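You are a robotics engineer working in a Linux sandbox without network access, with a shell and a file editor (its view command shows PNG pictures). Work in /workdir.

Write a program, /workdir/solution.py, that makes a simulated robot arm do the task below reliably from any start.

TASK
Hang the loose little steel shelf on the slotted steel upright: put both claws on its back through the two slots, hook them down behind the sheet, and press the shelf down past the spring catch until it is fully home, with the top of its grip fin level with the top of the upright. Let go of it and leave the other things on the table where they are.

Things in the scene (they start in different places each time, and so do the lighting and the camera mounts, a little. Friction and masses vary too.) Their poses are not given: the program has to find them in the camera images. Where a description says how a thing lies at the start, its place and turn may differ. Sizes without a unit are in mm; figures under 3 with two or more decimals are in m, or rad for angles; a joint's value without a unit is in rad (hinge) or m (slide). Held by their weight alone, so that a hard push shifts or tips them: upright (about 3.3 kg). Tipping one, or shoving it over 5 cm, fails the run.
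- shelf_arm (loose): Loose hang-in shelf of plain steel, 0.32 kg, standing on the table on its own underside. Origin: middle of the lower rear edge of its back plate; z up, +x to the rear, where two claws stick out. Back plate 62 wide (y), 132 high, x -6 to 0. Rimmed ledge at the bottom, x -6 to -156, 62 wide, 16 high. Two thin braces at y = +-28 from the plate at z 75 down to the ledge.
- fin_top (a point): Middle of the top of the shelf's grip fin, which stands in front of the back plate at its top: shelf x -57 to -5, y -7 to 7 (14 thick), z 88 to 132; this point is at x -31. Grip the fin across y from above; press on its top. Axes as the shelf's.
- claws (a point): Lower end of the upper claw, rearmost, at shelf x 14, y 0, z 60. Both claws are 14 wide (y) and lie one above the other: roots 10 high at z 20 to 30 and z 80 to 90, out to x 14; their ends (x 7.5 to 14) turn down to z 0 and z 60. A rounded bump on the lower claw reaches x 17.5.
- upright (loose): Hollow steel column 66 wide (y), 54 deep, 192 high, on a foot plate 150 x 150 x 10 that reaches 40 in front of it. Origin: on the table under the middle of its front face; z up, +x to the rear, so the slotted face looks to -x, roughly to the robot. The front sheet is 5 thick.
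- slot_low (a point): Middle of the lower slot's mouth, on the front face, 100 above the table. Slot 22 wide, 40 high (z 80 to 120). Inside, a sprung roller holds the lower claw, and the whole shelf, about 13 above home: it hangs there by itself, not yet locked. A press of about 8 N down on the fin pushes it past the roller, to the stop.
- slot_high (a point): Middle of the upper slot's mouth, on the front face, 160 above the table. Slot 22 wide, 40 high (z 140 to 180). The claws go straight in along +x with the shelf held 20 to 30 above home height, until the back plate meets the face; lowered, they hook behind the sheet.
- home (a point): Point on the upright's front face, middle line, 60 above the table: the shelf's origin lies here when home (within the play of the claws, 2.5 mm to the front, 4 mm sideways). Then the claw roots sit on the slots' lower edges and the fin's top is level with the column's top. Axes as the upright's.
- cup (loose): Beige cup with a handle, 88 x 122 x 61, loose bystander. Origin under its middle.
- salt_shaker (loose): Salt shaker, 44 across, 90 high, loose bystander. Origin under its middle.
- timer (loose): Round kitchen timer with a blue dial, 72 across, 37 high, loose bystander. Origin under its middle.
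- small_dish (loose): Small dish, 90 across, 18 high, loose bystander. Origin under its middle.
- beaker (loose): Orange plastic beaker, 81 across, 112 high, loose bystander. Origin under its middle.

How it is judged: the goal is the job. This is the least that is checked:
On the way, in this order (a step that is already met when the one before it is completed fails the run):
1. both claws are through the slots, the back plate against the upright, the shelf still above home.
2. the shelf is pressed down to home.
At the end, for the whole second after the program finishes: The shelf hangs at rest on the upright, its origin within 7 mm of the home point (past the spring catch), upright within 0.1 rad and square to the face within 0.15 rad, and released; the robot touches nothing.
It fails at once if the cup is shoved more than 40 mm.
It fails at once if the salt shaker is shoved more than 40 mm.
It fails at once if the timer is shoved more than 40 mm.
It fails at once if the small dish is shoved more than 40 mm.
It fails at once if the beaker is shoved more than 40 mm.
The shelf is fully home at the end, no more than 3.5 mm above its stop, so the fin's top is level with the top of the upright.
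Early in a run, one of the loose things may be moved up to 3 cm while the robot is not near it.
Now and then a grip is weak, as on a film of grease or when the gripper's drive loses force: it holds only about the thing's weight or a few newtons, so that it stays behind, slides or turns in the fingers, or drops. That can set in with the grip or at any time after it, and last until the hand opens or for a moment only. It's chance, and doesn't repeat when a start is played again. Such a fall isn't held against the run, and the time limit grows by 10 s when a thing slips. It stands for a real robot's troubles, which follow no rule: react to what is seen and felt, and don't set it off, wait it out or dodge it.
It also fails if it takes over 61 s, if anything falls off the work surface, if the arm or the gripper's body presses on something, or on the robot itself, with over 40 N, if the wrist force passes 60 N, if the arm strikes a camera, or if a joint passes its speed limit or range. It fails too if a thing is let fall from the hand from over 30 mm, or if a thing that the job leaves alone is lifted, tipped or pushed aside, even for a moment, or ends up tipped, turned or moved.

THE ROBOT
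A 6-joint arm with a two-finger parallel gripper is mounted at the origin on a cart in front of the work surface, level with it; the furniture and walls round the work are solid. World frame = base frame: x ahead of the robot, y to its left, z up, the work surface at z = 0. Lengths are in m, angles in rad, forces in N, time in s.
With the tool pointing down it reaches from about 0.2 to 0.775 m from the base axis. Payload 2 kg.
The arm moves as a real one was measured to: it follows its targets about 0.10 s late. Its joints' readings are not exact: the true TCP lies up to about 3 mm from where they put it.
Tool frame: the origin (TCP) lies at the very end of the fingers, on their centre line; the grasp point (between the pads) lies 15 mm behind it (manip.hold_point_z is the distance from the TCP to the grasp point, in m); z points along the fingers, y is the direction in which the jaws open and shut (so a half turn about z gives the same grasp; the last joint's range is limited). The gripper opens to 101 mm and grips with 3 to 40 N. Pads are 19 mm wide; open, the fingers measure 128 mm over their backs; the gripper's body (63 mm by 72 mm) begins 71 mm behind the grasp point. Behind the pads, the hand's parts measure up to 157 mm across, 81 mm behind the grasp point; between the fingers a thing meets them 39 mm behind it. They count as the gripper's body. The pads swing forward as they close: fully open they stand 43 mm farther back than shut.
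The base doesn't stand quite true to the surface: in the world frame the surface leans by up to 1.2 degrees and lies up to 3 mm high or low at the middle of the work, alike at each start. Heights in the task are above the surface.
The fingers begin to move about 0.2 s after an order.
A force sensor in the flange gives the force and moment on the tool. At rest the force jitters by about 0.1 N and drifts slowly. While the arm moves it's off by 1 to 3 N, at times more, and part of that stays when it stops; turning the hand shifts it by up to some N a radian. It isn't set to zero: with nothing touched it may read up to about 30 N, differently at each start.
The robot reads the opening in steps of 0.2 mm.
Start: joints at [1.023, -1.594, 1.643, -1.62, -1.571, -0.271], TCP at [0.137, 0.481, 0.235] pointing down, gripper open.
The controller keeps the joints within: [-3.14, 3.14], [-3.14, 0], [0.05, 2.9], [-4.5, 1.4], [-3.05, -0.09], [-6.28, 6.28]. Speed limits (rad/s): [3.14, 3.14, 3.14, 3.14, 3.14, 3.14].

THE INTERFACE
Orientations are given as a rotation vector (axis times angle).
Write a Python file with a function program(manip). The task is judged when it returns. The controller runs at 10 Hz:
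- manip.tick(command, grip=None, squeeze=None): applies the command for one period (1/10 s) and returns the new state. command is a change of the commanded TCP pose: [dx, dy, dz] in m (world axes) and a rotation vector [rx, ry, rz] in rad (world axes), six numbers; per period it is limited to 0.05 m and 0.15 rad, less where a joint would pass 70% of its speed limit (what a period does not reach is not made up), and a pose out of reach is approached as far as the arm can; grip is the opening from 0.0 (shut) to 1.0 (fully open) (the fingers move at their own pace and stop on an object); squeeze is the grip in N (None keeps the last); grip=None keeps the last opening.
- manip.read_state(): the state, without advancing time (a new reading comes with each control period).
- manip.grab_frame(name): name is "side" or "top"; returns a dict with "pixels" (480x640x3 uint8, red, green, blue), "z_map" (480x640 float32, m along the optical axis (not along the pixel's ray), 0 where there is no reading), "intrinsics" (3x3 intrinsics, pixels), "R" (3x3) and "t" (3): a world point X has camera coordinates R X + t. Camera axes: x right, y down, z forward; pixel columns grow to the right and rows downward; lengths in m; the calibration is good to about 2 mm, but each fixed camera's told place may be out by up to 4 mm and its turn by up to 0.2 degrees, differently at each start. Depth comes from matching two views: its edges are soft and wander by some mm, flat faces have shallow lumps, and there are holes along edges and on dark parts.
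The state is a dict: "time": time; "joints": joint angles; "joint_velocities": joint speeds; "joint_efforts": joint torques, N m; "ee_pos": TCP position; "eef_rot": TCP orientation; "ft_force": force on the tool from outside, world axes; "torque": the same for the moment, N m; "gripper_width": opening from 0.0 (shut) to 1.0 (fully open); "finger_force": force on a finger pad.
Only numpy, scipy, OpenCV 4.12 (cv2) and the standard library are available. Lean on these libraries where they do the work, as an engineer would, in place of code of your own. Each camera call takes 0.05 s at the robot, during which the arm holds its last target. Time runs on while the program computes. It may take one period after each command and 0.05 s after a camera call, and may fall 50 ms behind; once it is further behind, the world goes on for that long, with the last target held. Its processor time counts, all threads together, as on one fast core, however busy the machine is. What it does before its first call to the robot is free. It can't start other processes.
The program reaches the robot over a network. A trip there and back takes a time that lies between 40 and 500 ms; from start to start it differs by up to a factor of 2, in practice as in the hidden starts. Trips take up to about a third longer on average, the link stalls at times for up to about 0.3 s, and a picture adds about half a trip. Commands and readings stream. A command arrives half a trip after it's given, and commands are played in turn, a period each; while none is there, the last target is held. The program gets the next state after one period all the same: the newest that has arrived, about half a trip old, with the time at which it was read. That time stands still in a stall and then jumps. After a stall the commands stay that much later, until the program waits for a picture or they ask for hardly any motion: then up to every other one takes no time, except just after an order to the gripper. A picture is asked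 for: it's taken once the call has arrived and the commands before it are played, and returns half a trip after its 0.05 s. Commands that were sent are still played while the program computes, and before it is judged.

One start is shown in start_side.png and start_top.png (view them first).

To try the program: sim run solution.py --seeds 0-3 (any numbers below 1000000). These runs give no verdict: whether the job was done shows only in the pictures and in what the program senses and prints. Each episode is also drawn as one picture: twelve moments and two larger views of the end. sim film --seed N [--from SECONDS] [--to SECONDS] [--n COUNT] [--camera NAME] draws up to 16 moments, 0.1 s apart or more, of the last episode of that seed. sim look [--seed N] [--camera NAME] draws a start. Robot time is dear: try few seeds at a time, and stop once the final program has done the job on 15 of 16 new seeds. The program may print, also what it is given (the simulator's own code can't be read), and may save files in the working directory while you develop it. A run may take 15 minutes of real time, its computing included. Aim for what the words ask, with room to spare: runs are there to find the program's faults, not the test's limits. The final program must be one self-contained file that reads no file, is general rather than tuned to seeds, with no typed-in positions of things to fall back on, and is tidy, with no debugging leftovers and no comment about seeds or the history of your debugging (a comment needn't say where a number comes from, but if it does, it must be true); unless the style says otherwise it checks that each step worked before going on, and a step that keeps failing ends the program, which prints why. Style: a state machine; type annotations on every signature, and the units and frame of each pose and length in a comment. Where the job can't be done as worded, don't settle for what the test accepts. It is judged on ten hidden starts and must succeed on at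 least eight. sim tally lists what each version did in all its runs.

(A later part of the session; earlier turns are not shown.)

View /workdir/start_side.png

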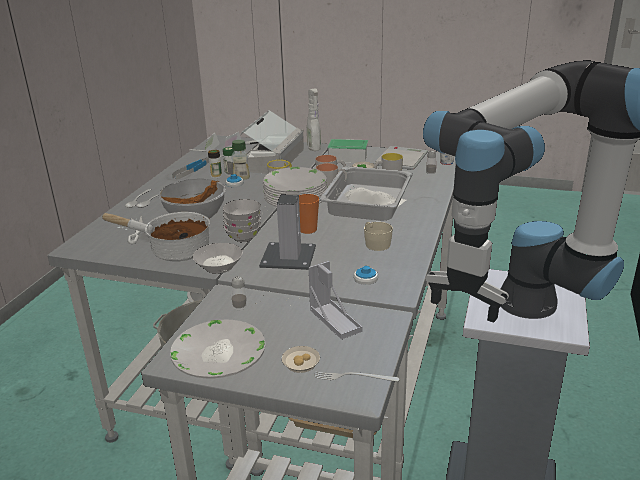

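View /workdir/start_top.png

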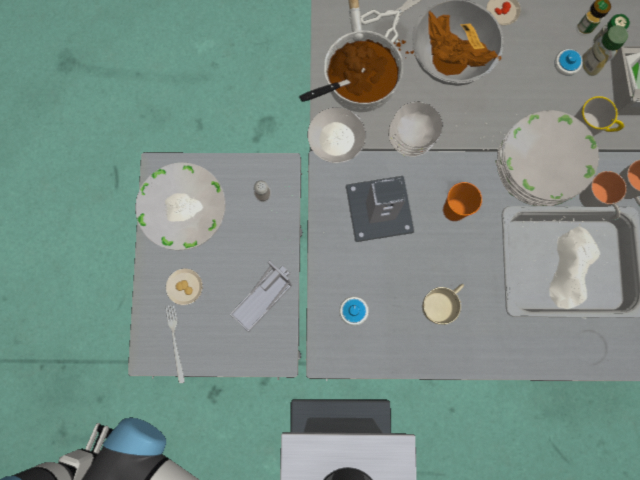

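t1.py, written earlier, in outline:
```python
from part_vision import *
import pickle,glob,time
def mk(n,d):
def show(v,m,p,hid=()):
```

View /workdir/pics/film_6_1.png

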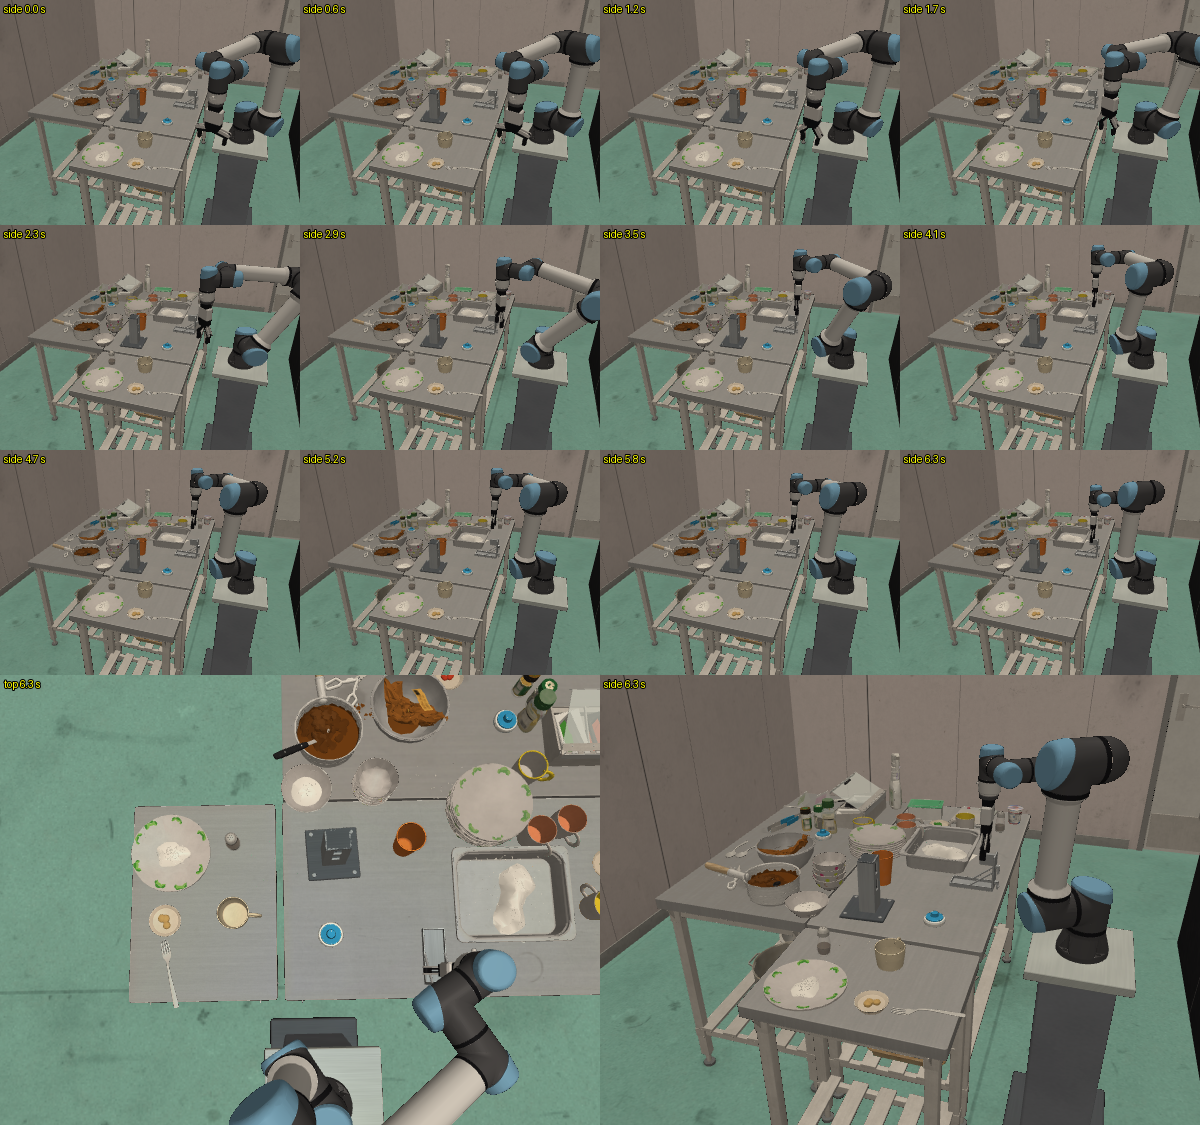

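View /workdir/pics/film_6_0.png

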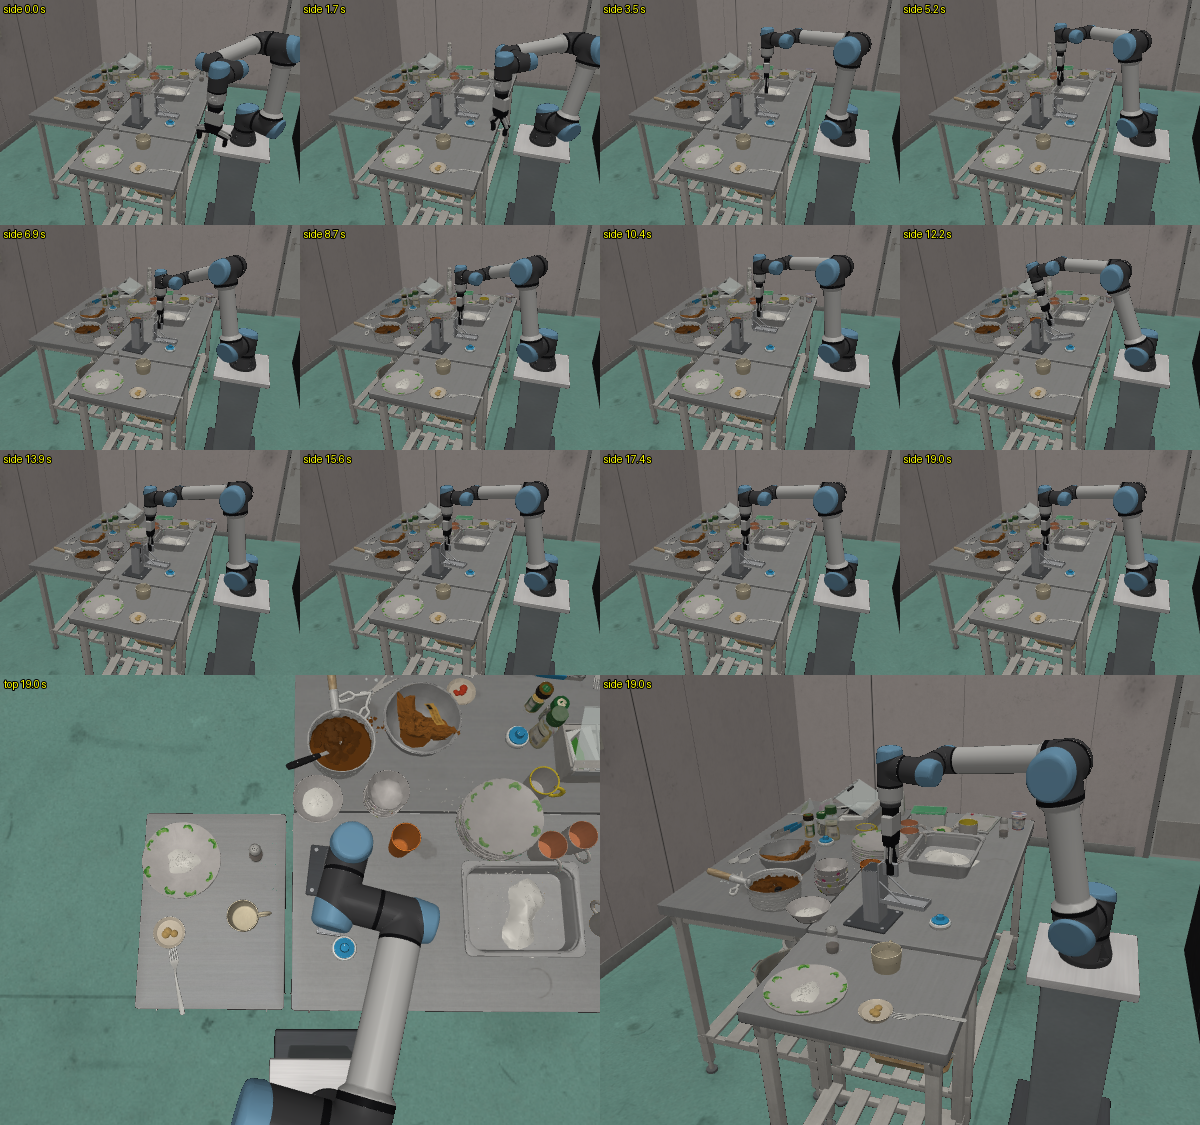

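```bash
cd /workdir; sim film --seed 1 --from 0 --to 6.3 --n 6 --camera top; cat > t2.py <<'E'
from t1 import *
import sys
log,fr,U,S,g=pickle.load(open(sys.argv[1],'rb'))
print(f6(U),f6(S))
for tag,T,s in log[38:]:
    print(tag,'%.2f'%s['time'],((inverse(U)@T@inverse(g))[:3,3]*1000).round(1),((s['ee_pos']-T[:3,3])*1000).round(1),(s['ft_force']@U[:3,:3]).round(1),s['torque'].round(2),round(s['gripper_width']*101,1),round(s['finger_force'],1))
rows=[[],[]]
for tag,n,d,s in fr:
    if tag in('start','grip'):continue
    im=d['pixels'][150:350,280:480,::-1] if n=='top' else d['pixels'][130:330,240:440,::-1]
    rows[n=='side'].append(cv2.putText(cv2.resize(im,None,fx=1.7,fy=1.7),tag,(5,20),0,.7,(0,0,255),2))
cv2.imwrite('m.png',np.vstack([np.hstack(r) for r in rows]))
E
python3 t2.py data/exp_637.pkl
```

View /workdir/m.png

```text
picture: /workdir/pics/part_0_1.png
[637.73 -14.62  -1.72   1.17   0.35  -5.98] [ 581.8  -161.15   -4.46    1.18    0.29    0.3 ]
hover 4.47 [ -41.3 -149.   130. ] [-0.4  0.5 -0.1] [ 9.  -1.1 -7.3] [-0.22 -0.3  -0.09] 55.6 0.0
hover 4.58 [ -41.3 -149.   130. ] [-0.  0. -0.] [ 8.5 -1.5 -6.9] [-0.2  -0.28 -0.09] 55.6 0.0
hover 4.67 [ -41.3 -149.   130. ] [-0.  0. -0.] [ 8.3 -1.4 -7. ] [-0.19 -0.27 -0.08] 55.6 0.0
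hover 4.78 [ -41.3 -149.   130. ] [-0.  0.  0.] [ 8.3 -1.7 -6.7] [-0.19 -0.28 -0.09] 55.6 0.0
down 5.09 [ -41.3 -149.   127.8] [ 0.  -0.   2.1] [ 8.3 -1.4 -6.7] [-0.2  -0.27 -0.09] 55.6 0.0
down 5.20 [ -41.2 -149.2  121.7] [ 0.  -0.   6.5] [ 8.1 -2.4 -6.6] [-0.2  -0.26 -0.09] 55.6 0.0
down 5.30 [ -41.1 -149.3  112.4] [ 0.1 -0.1 10.9] [ 9.5 -1.5 -6.9] [-0.18 -0.29 -0.09] 55.6 0.0
down 5.40 [ -41.1 -149.6  100.6] [ 0.1 -0.1 14.4] [ 8.1 -1.2 -7.6] [-0.2  -0.28 -0.09] 55.6 0.0
down 5.49 [ -41.  -149.8   87.1] [ 0.1 -0.1 18. ] [ 8.7 -2.5 -5.7] [-0.2  -0.28 -0.09] 55.6 0.0
down 5.60 [ -40.9 -150.1   72.5] [ 0.1 -0.1 18.6] [ 8.1 -1.3 -5.9] [-0.17 -0.27 -0.08] 55.6 0.0
down 5.70 [ -40.8 -150.4   57.5] [ 0.1 -0.1 19.4] [ 8.8 -2.1 -6.3] [-0.2  -0.29 -0.09] 55.6 0.0
down 5.79 [ -40.6 -150.7   42.9] [ 0.1 -0.1 20.4] [ 9.3 -2.7 -6.1] [-0.19 -0.28 -0.09] 55.6 0.0
down 5.90 [ -40.5 -151.    29.3] [ 0.1 -0.  18. ] [ 8.5 -3.5 -5.6] [-0.21 -0.26 -0.08] 55.6 0.0
down 6.00 [ -40.5 -151.2   17.6] [ 0.  -0.  15.9] [ 9.8 -0.6 -6.4] [-0.19 -0.28 -0.09] 55.6 0.0
down 6.09 [ -40.4 -151.4    8.3] [-0.  -0.  13.9] [ 9.2 -1.1 -7.7] [-0.2  -0.29 -0.09] 55.6 0.0
down 6.20 [ -40.4 -151.5    2.2] [-0.   0.   9.1] [ 9.  -1.9 -6.7] [-0.2  -0.29 -0.1 ] 55.6 0.0
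down 6.29 [ -40.3 -151.6   -0. ] [-0.1  0.   4.7] [ 8.2 -2.3 -6.8] [-0.18 -0.29 -0.09] 55.6 0.0
down 6.39 [ -40.3 -151.6   -0. ] [-0.1  0.   1. ] [ 9.  -2.1 -6.9] [-0.2  -0.29 -0.09] 55.6 0.0
down 6.50 [ -40.3 -151.6   -0. ] [-0.1  0.   0. ] [ 8.6 -1.5 -6.5] [-0.19 -0.29 -0.09] 55.6 0.0
down 6.60 [ -40.3 -151.6   -0. ] [-0.  0. -0.] [ 8.7 -1.8 -6.3] [-0.2  -0.28 -0.09] 55.6 0.0
close 6.70 [ -40.3 -151.6   -0. ] [-0.  0.  0.] [ 8.6 -1.6 -6.4] [-0.19 -0.28 -0.09] 55.6 0.0
close 6.79 [ -40.3 -151.6   -0. ] [-0.  0.  0.] [ 8.7 -1.5 -6.4] [-0.19 -0.28 -0.09] 55.6 0.0
close 6.90 [ -40.3 -151.6   -0. ] [-0.  0.  0.] [ 8.4 -1.9 -6.3] [-0.19 -0.29 -0.09] 49.4 0.0
close 7.00 [ -40.3 -151.6   -0. ] [0.  0.1 0. ] [ 8.7  1.6 -5.1] [ 0.61 -0.42 -0.09] 36.7 0.8
close 7.09 [ -40.3 -151.6   -0. ] [0.1 0.1 0.1] [ 8.4  0.5 -5.7] [ 0.33 -0.35 -0.1 ] 25.2 0.5
close 7.20 [ -40.3 -151.6   -0. ] [ 0.3 -0.1  0.4] [ 9.1 -1.  -3.3] [-0.25 -0.54  0.09] 13.1 35.1
close 7.29 [ -40.3 -151.6   -0. ] [ 0.3 -0.1  0.4] [ 8.8 -0.7 -3.6] [-0.23 -0.43 -0.09] 13.1 35.9
close 7.40 [ -40.3 -151.6   -0. ] [ 0.3 -0.1  0.4] [ 9.1 -1.2 -3.3] [-0.23 -0.43 -0.09] 13.1 35.9
close 7.50 [ -40.3 -151.6   -0. ] [ 0.3 -0.2  0.4] [ 9.2 -1.3 -3.4] [-0.22 -0.43 -0.09] 13.1 35.9
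close 7.60 [ -40.3 -151.6   -0. ] [ 0.3 -0.1  0.4] [ 9.  -1.2 -3.3] [-0.23 -0.44 -0.09] 13.1 35.9
close 7.70 [ -40.3 -151.6   -0. ] [ 0.3 -0.1  0.4] [ 9.  -1.2 -3.3] [-0.22 -0.43 -0.09] 13.1 35.9
close 7.80 [ -40.3 -151.6   -0. ] [ 0.3 -0.2  0.4] [ 9.3 -0.9 -3.5] [-0.22 -0.44 -0.09] 13.1 35.9
close 7.89 [ -40.3 -151.6   -0. ] [ 0.3 -0.1  0.4] [ 9.2 -1.1 -3.4] [-0.22 -0.44 -0.09] 13.1 35.9
close 7.99 [ -40.3 -151.6   -0. ] [ 0.3 -0.1  0.4] [ 9.1 -1.2 -3.5] [-0.22 -0.43 -0.09] 13.1 35.9
lift 8.34 [ -40.4 -151.5    2.8] [ 0.2 -0.1 -2.3] [ 9.3 -1.5 -7.6] [-0.36 -0.56 -0.08] 13.1 35.3
lift 8.44 [ -40.4 -151.4   10.4] [-0.3  0.2 -8.5] [  8.1  -1.8 -11.6] [-0.19 -0.3  -0.09] 13.1 35.0
lift 8.53 [ -40.5 -151.2   21.6] [ -0.3   0.2 -14.3] [  8.8  -0.8 -12.3] [-0.2  -0.32 -0.09] 13.1 35.0
lift 8.64 [ -40.6 -150.9   35.2] [ -0.3   0.2 -17.2] [  8.5  -3.  -11.5] [-0.19 -0.3  -0.09] 13.1 35.0
lift 8.74 [ -40.7 -150.6   50. ] [ -0.2   0.1 -19.2] [  9.5  -1.5 -11. ] [-0.2  -0.3  -0.09] 13.1 35.0
lift 8.84 [ -40.8 -150.3   64.8] [ -0.1   0.1 -19.6] [  8.1  -1.6 -11.5] [-0.2  -0.3  -0.09] 13.1 35.0
lift 8.94 [ -40.9 -150.    78.4] [ -0.1   0.1 -18.5] [  7.2  -2.7 -11.1] [-0.22 -0.26 -0.08] 13.1 35.0
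lift 9.04 [ -41.  -149.8   89.6] [ -0.1   0.  -15.8] [  8.2  -2.1 -10. ] [-0.21 -0.29 -0.09] 13.1 35.0
lift 9.14 [ -41.  -149.6   97.2] [ -0.    0.  -11.5] [ 9.3 -1.5 -9.7] [-0.2  -0.29 -0.1 ] 13.1 35.0
lift 9.23 [ -41.1 -149.6  100. ] [-0.   0.  -6.2] [  8.1  -1.6 -10.5] [-0.2  -0.26 -0.08] 13.1 35.0
lift 9.34 [ -41.1 -149.6  100. ] [-0.1  0.  -1.4] [  9.4  -1.2 -10.5] [-0.19 -0.3  -0.09] 13.1 35.0
lift 9.43 [ -41.1 -149.6  100. ] [-0.1  0.1 -0.4] [  8.8  -1.7 -11.1] [-0.2  -0.29 -0.09] 13.1 35.0
lift 9.54 [ -41.1 -149.6  100. ] [-0.2  0.1 -0.3] [  8.9  -1.7 -11.6] [-0.21 -0.3  -0.09] 13.1 35.0
lift 9.64 [ -41.1 -149.6  100. ] [-0.2  0.1 -0.3] [  9.   -1.9 -11.4] [-0.22 -0.31 -0.09] 13.1 35.0
carry 10.03 [ -41.7 -146.1  100. ] [ 0.1 -3.3 -0.4] [  8.8  -2.  -12. ] [-0.32 -0.32 -0.09] 13.1 35.0
carry 10.12 [ -43.6 -136.6  100. ] [  0.7 -10.9  -0.6] [  9.5  -2.  -11.2] [-0.44 -0.34 -0.09] 13.1 35.0
carry 10.22 [ -46.3 -122.3  100. ] [  1.3 -18.2  -0.8] [  7.7  -2.8 -10.5] [-0.47 -0.32 -0.09] 13.1 35.0
carry 10.33 [ -49.7 -104.6  100. ] [  1.8 -22.4  -0.9] [  9.6  -3.2 -11.4] [-0.39 -0.31 -0.09] 13.1 35.0
carry 10.43 [-53.5 -85.  100. ] [  2.1 -25.6  -0.9] [  9.4  -2.5 -10.8] [-0.34 -0.3  -0.09] 13.1 35.0
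carry 10.53 [-57.5 -64.6 100. ] [  2.2 -27.   -0.9] [ 9.5 -3.2 -9.9] [-0.28 -0.3  -0.09] 13.1 34.9
carry 10.63 [-61.3 -45.  100. ] [  2.2 -26.7  -0.9] [ 10.4  -4.3 -10.5] [-0.23 -0.3  -0.1 ] 13.1 34.9
carry 10.73 [-64.7 -27.3 100. ] [  2.  -24.5  -0.8] [  9.3  -3.2 -10.7] [-0.16 -0.28 -0.09] 13.1 34.9
carry 10.83 [-67.5 -13.  100. ] [  1.7 -20.4  -0.7] [  8.3  -2.7 -11.1] [-0.09 -0.28 -0.1 ] 13.1 34.9
carry 10.93 [-69.3  -3.5 100. ] [  1.2 -14.6  -0.6] [  9.   -2.9 -11.6] [-0.05 -0.26 -0.1 ] 13.1 35.0
carry 11.03 [-70.  -0. 100.] [ 0.4 -6.9 -0.4] [  8.8  -2.3 -10.4] [ 0.02 -0.27 -0.1 ] 13.1 35.0
carry 11.13 [-70.  -0. 100.] [-0.1 -1.3 -0.3] [  8.4  -2.9 -10.6] [-0.07 -0.27 -0.09] 13.1 35.0
carry 11.23 [-70.  -0. 100.] [-0.2 -0.  -0.3] [  8.6  -2.6 -11.1] [-0.23 -0.28 -0.1 ] 13.1 35.0
carry 11.33 [-70.  -0. 100.] [-0.2  0.1 -0.3] [  8.3  -3.2 -11.1] [-0.26 -0.27 -0.09] 13.1 35.0
carry 11.43 [-70.  -0. 100.] [-0.2  0.1 -0.3] [  8.3  -2.7 -11. ] [-0.25 -0.27 -0.09] 13.1 35.0
tilt 11.76 [-70.4  -0.   97.4] [-3.3  0.4  1.1] [  7.1  -3.4 -10.4] [-0.23 -0.12 -0.08] 13.1 35.0
tilt 11.86 [-71.6  -0.   91.6] [-8.4  0.9  4.1] [  5.9  -3.2 -10. ] [-0.2  -0.09 -0.08] 13.1 35.0
tilt 11.95 [-73.2   0.   85.8] [-11.6   1.2   6.2] [  9.4  -3.2 -11.4] [-0.25 -0.45 -0.09] 13.1 35.0
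tilt 12.06 [-74.6   0.   81.7] [-9.9  0.9  5.5] [  8.6  -1.4 -12.8] [-0.3  -0.98 -0.08] 13.1 35.0
tilt 12.16 [-75.1   0.   80.3] [-5.2  0.4  2.7] [  9.8  -2.2 -14. ] [-0.37 -1.47 -0.08] 13.1 35.0
tilt 12.25 [-75.1   0.   80.3] [-1.1  0.  -0. ] [  8.9  -1.3 -13.3] [-0.36 -1.56 -0.08] 13.1 35.0
tilt 12.36 [-75.1   0.   80.3] [ 0.  -0.  -0.7] [  7.9  -2.  -13.1] [-0.35 -1.44 -0.07] 13.1 35.0
tilt 12.46 [-75.1   0.   80.3] [ 0.   0.  -0.5] [  7.2  -2.1 -12.9] [-0.35 -1.4  -0.08] 13.1 35.0
tilt 12.56 [-75.1   0.   80.3] [ 0.   0.  -0.3] [  7.7  -2.2 -12.9] [-0.35 -1.42 -0.08] 13.1 35.0
untilt 12.88 [-71.4   0.   80.2] [-0.   0.  -0.3] [  8.   -2.1 -13.1] [-0.35 -1.42 -0.08] 13.1 35.0
untilt 12.97 [-62.6   0.   80.5] [ 0.3 -0.1 -0.6] [  9.6  -2.9 -12.7] [-0.36 -1.4  -0.08] 13.1 35.0
untilt 13.08 [-52.2   0.   81.9] [ 0.5 -0.1 -0.8] [  9.8  -2.  -11.6] [-0.31 -1.14 -0.09] 13.1 35.0
untilt 13.18 [-43.6   0.   83.9] [ 0.4 -0.1 -0.6] [  8.3  -2.1 -11. ] [-0.28 -0.77 -0.09] 13.1 35.0
untilt 13.28 [-40.   0.  85.] [-0.   0.1 -0.3] [  7.7  -3.1 -11.6] [-0.27 -0.45 -0.09] 13.1 35.0
untilt 13.38 [-40.   0.  85.] [-0.5  0.2 -0.1] [  8.2  -2.3 -11.1] [-0.22 -0.27 -0.1 ] 13.1 35.0
untilt 13.48 [-40.   0.  85.] [-0.4  0.1 -0.1] [  7.8  -1.9 -10.7] [-0.22 -0.26 -0.08] 13.1 35.0
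untilt 13.57 [-40.   0.  85.] [-0.3  0.1 -0.2] [  8.6  -2.4 -10.9] [-0.21 -0.29 -0.08] 13.1 35.0
untilt 13.68 [-40.   0.  85.] [-0.2  0.1 -0.3] [  8.7  -2.2 -10.6] [-0.23 -0.28 -0.09] 13.1 35.0
in 14.02 [-37.5   0.   85. ] [-2.6  0.3 -0.3] [  8.2  -2.4 -10.5] [-0.21 -0.2  -0.09] 13.1 35.0
in 14.12 [-32.   0.  85.] [-6.2  0.7 -0.3] [  8.1  -2.7 -10.3] [-0.21 -0.15 -0.08] 13.1 35.0
in 14.22 [-26.5  -0.   85. ] [-7.2  0.8 -0.2] [  8.4  -2.7 -10.6] [-0.23 -0.26 -0.09] 13.1 35.0
in 14.32 [-24.  -0.  85.] [-4.5  0.5 -0.3] [  8.5  -2.5 -10.2] [-0.24 -0.39 -0.09] 13.1 35.0
in 14.42 [-24.  -0.  85.] [-1.2  0.1 -0.3] [  9.3  -2.6 -10.4] [-0.25 -0.4  -0.1 ] 13.1 35.0
in 14.52 [-24.  -0.  85.] [-0.3  0.1 -0.4] [  8.4  -2.7 -10.5] [-0.24 -0.3  -0.09] 13.1 35.0
in 14.62 [-24.  -0.  85.] [-0.2  0.1 -0.4] [  8.5  -3.  -10.4] [-0.25 -0.29 -0.08] 13.1 35.0
in 14.72 [-24.  -0.  85.] [-0.2  0.1 -0.4] [  8.5  -3.1 -10.5] [-0.24 -0.27 -0.08] 13.1 35.0
in 14.82 [-23.2  -0.   85. ] [-1.   0.1 -0.3] [  8.2  -3.  -10.7] [-0.24 -0.25 -0.09] 13.1 35.0
in 14.91 [-22.4  -0.   85. ] [-1.3  0.2 -0.3] [  8.2  -3.1 -10.9] [-0.24 -0.28 -0.09] 13.1 35.0
in 15.02 [-21.6  -0.   85. ] [-1.2  0.2 -0.3] [  8.   -3.  -10.9] [-0.23 -0.28 -0.09] 13.1 35.0
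in 15.12 [-20.8  -0.   85. ] [-1.2  0.2 -0.4] [  8.1  -2.7 -10.4] [-0.22 -0.26 -0.09] 13.1 35.0
in 15.22 [-20.  -0.  85.] [-1.2  0.2 -0.4] [  8.2  -2.9 -10.4] [-0.24 -0.27 -0.08] 13.1 35.0
in 15.32 [-19.2  -0.   85. ] [-1.2  0.2 -0.3] [  8.4  -3.1 -10.5] [-0.24 -0.27 -0.08] 13.1 35.0
in 15.42 [-18.4  -0.   85. ] [-1.2  0.2 -0.3] [  7.7  -3.1 -10.5] [-0.24 -0.27 -0.09] 13.1 35.0
in 15.51 [-17.6  -0.   85. ] [-1.3  0.2 -0.3] [  8.   -3.  -10.8] [-0.24 -0.27 -0.09] 13.1 35.0
in 15.61 [-16.8  -0.   85. ] [-1.3  0.2 -0.3] [  8.5  -3.  -10.7] [-0.24 -0.28 -0.1 ] 13.1 35.0
in 15.72 [-16.  -0.  85.] [-1.2  0.2 -0.4] [  9.2  -2.2 -10.5] [-0.22 -0.3  -0.1 ] 13.1 35.0
in 15.82 [-15.2  -0.   85. ] [-1.2  0.2 -0.4] [  8.5  -2.4 -10.7] [-0.23 -0.28 -0.09] 13.1 35.0
in 15.92 [-14.4  -0.   85. ] [-1.2  0.2 -0.3] [  8.3  -2.1 -11. ] [-0.21 -0.28 -0.08] 13.1 35.0
in 16.02 [-13.6  -0.   85. ] [-1.2  0.2 -0.3] [  8.1  -2.2 -10.7] [-0.21 -0.27 -0.09] 13.1 35.0
in 16.12 [-12.8  -0.   85. ] [-1.2  0.2 -0.4] [  8.3  -2.1 -10.6] [-0.22 -0.27 -0.08] 13.1 35.0
in 16.21 [-12.  -0.  85.] [-1.3  0.2 -0.3] [  8.2  -2.6 -10.9] [-0.23 -0.29 -0.09] 13.1 35.0
in 16.32 [-11.2  -0.   85. ] [-1.2  0.2 -0.4] [  7.9  -2.3 -10.4] [-0.23 -0.27 -0.08] 13.1 35.0
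in 16.40 [-10.4  -0.   85. ] [-1.4  0.2 -0.4] [  7.5  -2.9 -10.5] [-0.23 -0.26 -0.08] 13.1 35.0
in 16.52 [-9.6 -0.  85. ] [-1.3  0.2 -0.4] [  8.5  -2.1 -10.5] [-0.23 -0.31 -0.09] 13.1 35.0
in 16.61 [-8.8 -0.  85. ] [-1.6  0.2 -0.4] [  8.6  -2.2 -11.1] [-0.22 -0.28 -0.09] 13.1 35.0
in 16.72 [-8. -0. 85.] [-1.6  0.2 -0.3] [  8.   -1.7 -10.9] [-0.22 -0.27 -0.09] 13.1 35.0
in 16.82 [-7.2 -0.  85. ] [-1.6  0.2 -0.3] [  8.4  -2.2 -11. ] [-0.23 -0.21 -0.07] 13.1 35.0
in 16.92 [-6.4 -0.  85. ] [-2.1  0.2 -0.5] [ 2.9 -3.1 -9.7] [-0.16  1.56  0.09] 13.1 34.4
in 17.02 [-6.4 -0.  85. ] [-1.5  0.2 -0.6] [ 2.  -2.6 -9.5] [0.05 1.79 0.13] 13.1 34.2
in 17.12 [-6.4 -0.  85. ] [-1.   0.3 -0.6] [ 2.1 -1.9 -9. ] [0.18 1.76 0.15] 13.1 34.2
in 17.22 [-6.4 -0.  85. ] [-0.9  0.3 -0.6] [ 1.9 -2.  -9.3] [0.18 1.82 0.15] 13.1 34.2
in 17.32 [-6.4 -0.  85. ] [-0.9  0.3 -0.6] [ 2.  -2.2 -9.3] [0.18 1.82 0.15] 13.1 34.2
in 17.41 [-6.4 -0.  85. ] [-0.9  0.3 -0.6] [ 2.1 -2.  -9.4] [0.17 1.82 0.15] 13.1 34.2
```

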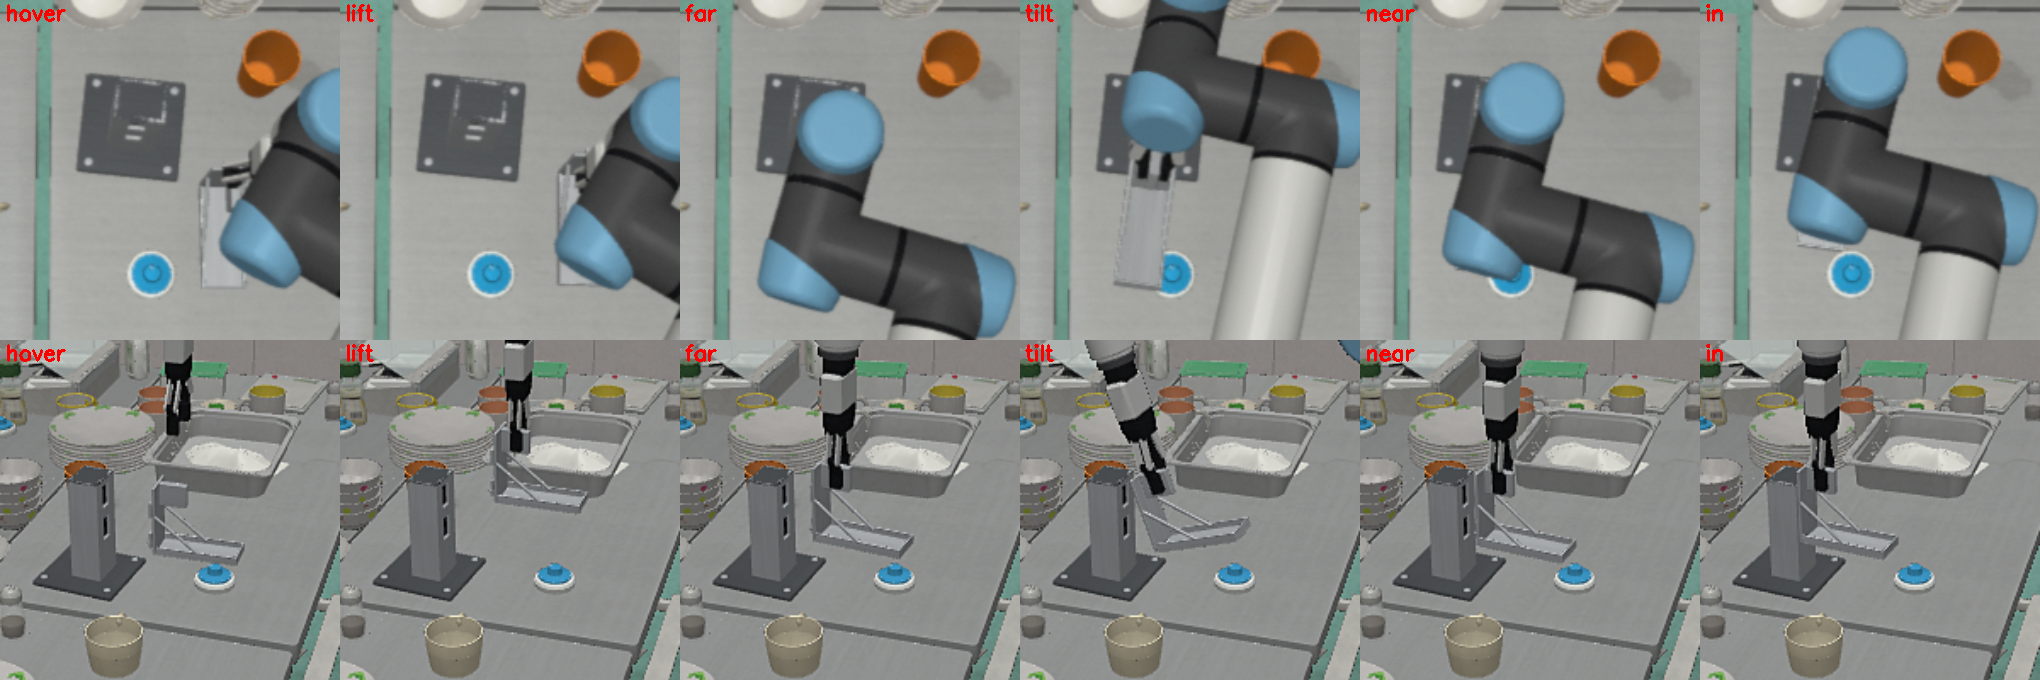

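View /workdir/pics/part_0_1.png

```bash
cd /workdir; cat > t3.py <<'E'
from t1 import *
import sys
log,fr,U,S,g=pickle.load(open(sys.argv[1],'rb'))
V={(tag,n):(mk(n,d),make_pose(s['ee_pos'],s['eef_rot'])) for tag,n,d,s in fr}
side=V['start','side'][0]
sc,q=Patch(side,UPRIGHT,U,14).best_shift(U,9)
q,c,sd=refine([Patch(side,UPRIGHT,q,8)],q,(.003,.003,.003,0,0,0),10)
d=q[:3,3]-U[:3,3];print(d*1000)
for (tag,n),(v,T) in V.items():
    if n=='side':v.from_world=v.from_world@make_pose(d)
out=[]
for tag in('start','hover','grip','lift','far','tilt','near','in'):
    top,T=V[tag,'top'];side=V[tag,'side'][0]
    E=S if tag in('start','hover') else T@inverse(g)
    p=E
    if tag in('start','tilt'):
        sc,p=Patch(top,SHELF,p,14).best_shift(p,9);print(sc)
    sc,p=Patch(side,SHELF,p,14).best_shift(p,9)
    pa=[Patch(side,SHELF,p,8)]+([Patch(top,SHELF,p,8)] if tag in('start','tilt') else [])
    p,c,sd=refine(pa,p,(.005,.005,.005,0,.02,.01),10)
    print(tag,round(sc,2),f6(inverse(E)@p),c,sd*1000)
    out.append(show(side,SHELF,p))
    if tag=='tilt':out.append(show(top,SHELF,p))
cv2.imwrite('m.png',np.hstack(out[3:]))
E
python3 t3.py data/exp_637.pkl
```

View /workdir/m.png

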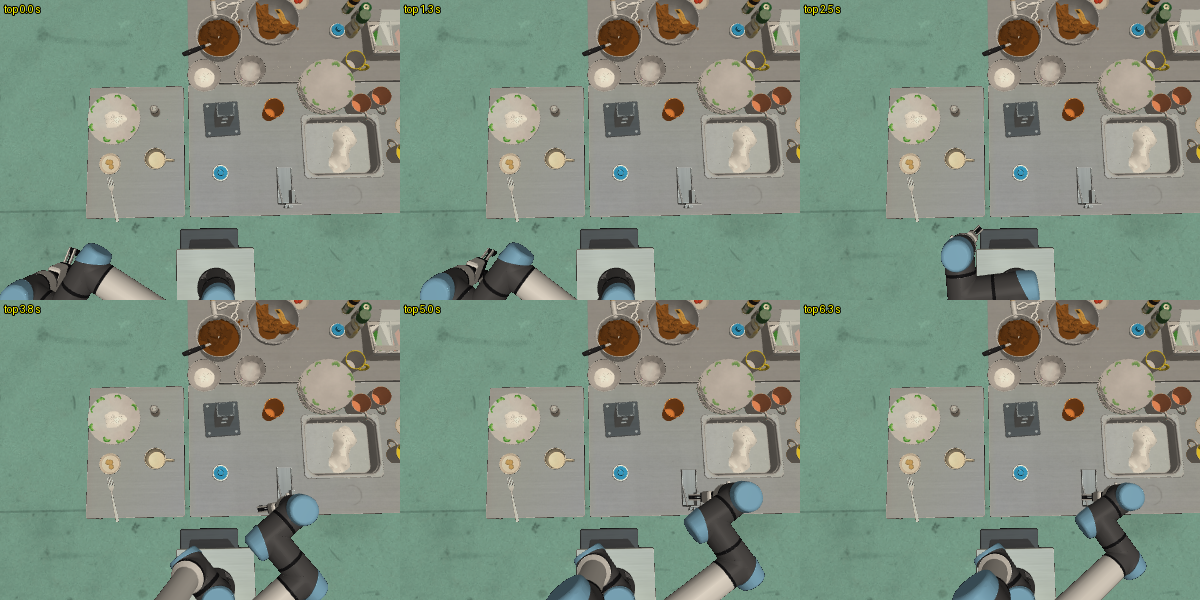

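```text
[ -2.697  -0.521 -11.05 ]
0.5788476529204539
start 0.52 [-2.08 -0.04 -0.47 -0.    0.79 -0.06] [0.481 0.261] [0.086 0.087 0.092 1.105 1.322]
hover 0.44 [ 8.9   6.81 -3.98 -0.    0.77 -0.13] [0.452] [0.153 0.286 0.174 1.345 2.376]
grip 0.45 [ 6.79  1.19  0.42 -0.    0.31 -1.11] [0.784] [0.159 0.331 0.192 1.575 2.52 ]
lift 0.37 [ 6.97  0.39  0.2  -0.    0.62 -1.84] [0.773] [0.137 0.271 0.146 1.422 2.412]
far 0.35 [ 6.72  1.46  1.12  0.    0.31 -1.09] [0.738] [0.18  0.344 0.213 1.571 2.558]
0.2617879431182943
tilt 0.39 [ 8.6   0.22  0.84  0.    0.27 -1.42] [0.832 0.362] [0.151 0.112 0.105 1.537 1.766]
near 0.3 [ 6.85  2.11  0.84  0.    0.43 -1.  ] [0.723] [0.209 0.387 0.217 1.516 2.043]
in 0.36 [ 6.91  1.24 -0.38 -0.    0.59 -0.48] [0.777] [0.183 0.315 0.194 1.58  2.457]
```

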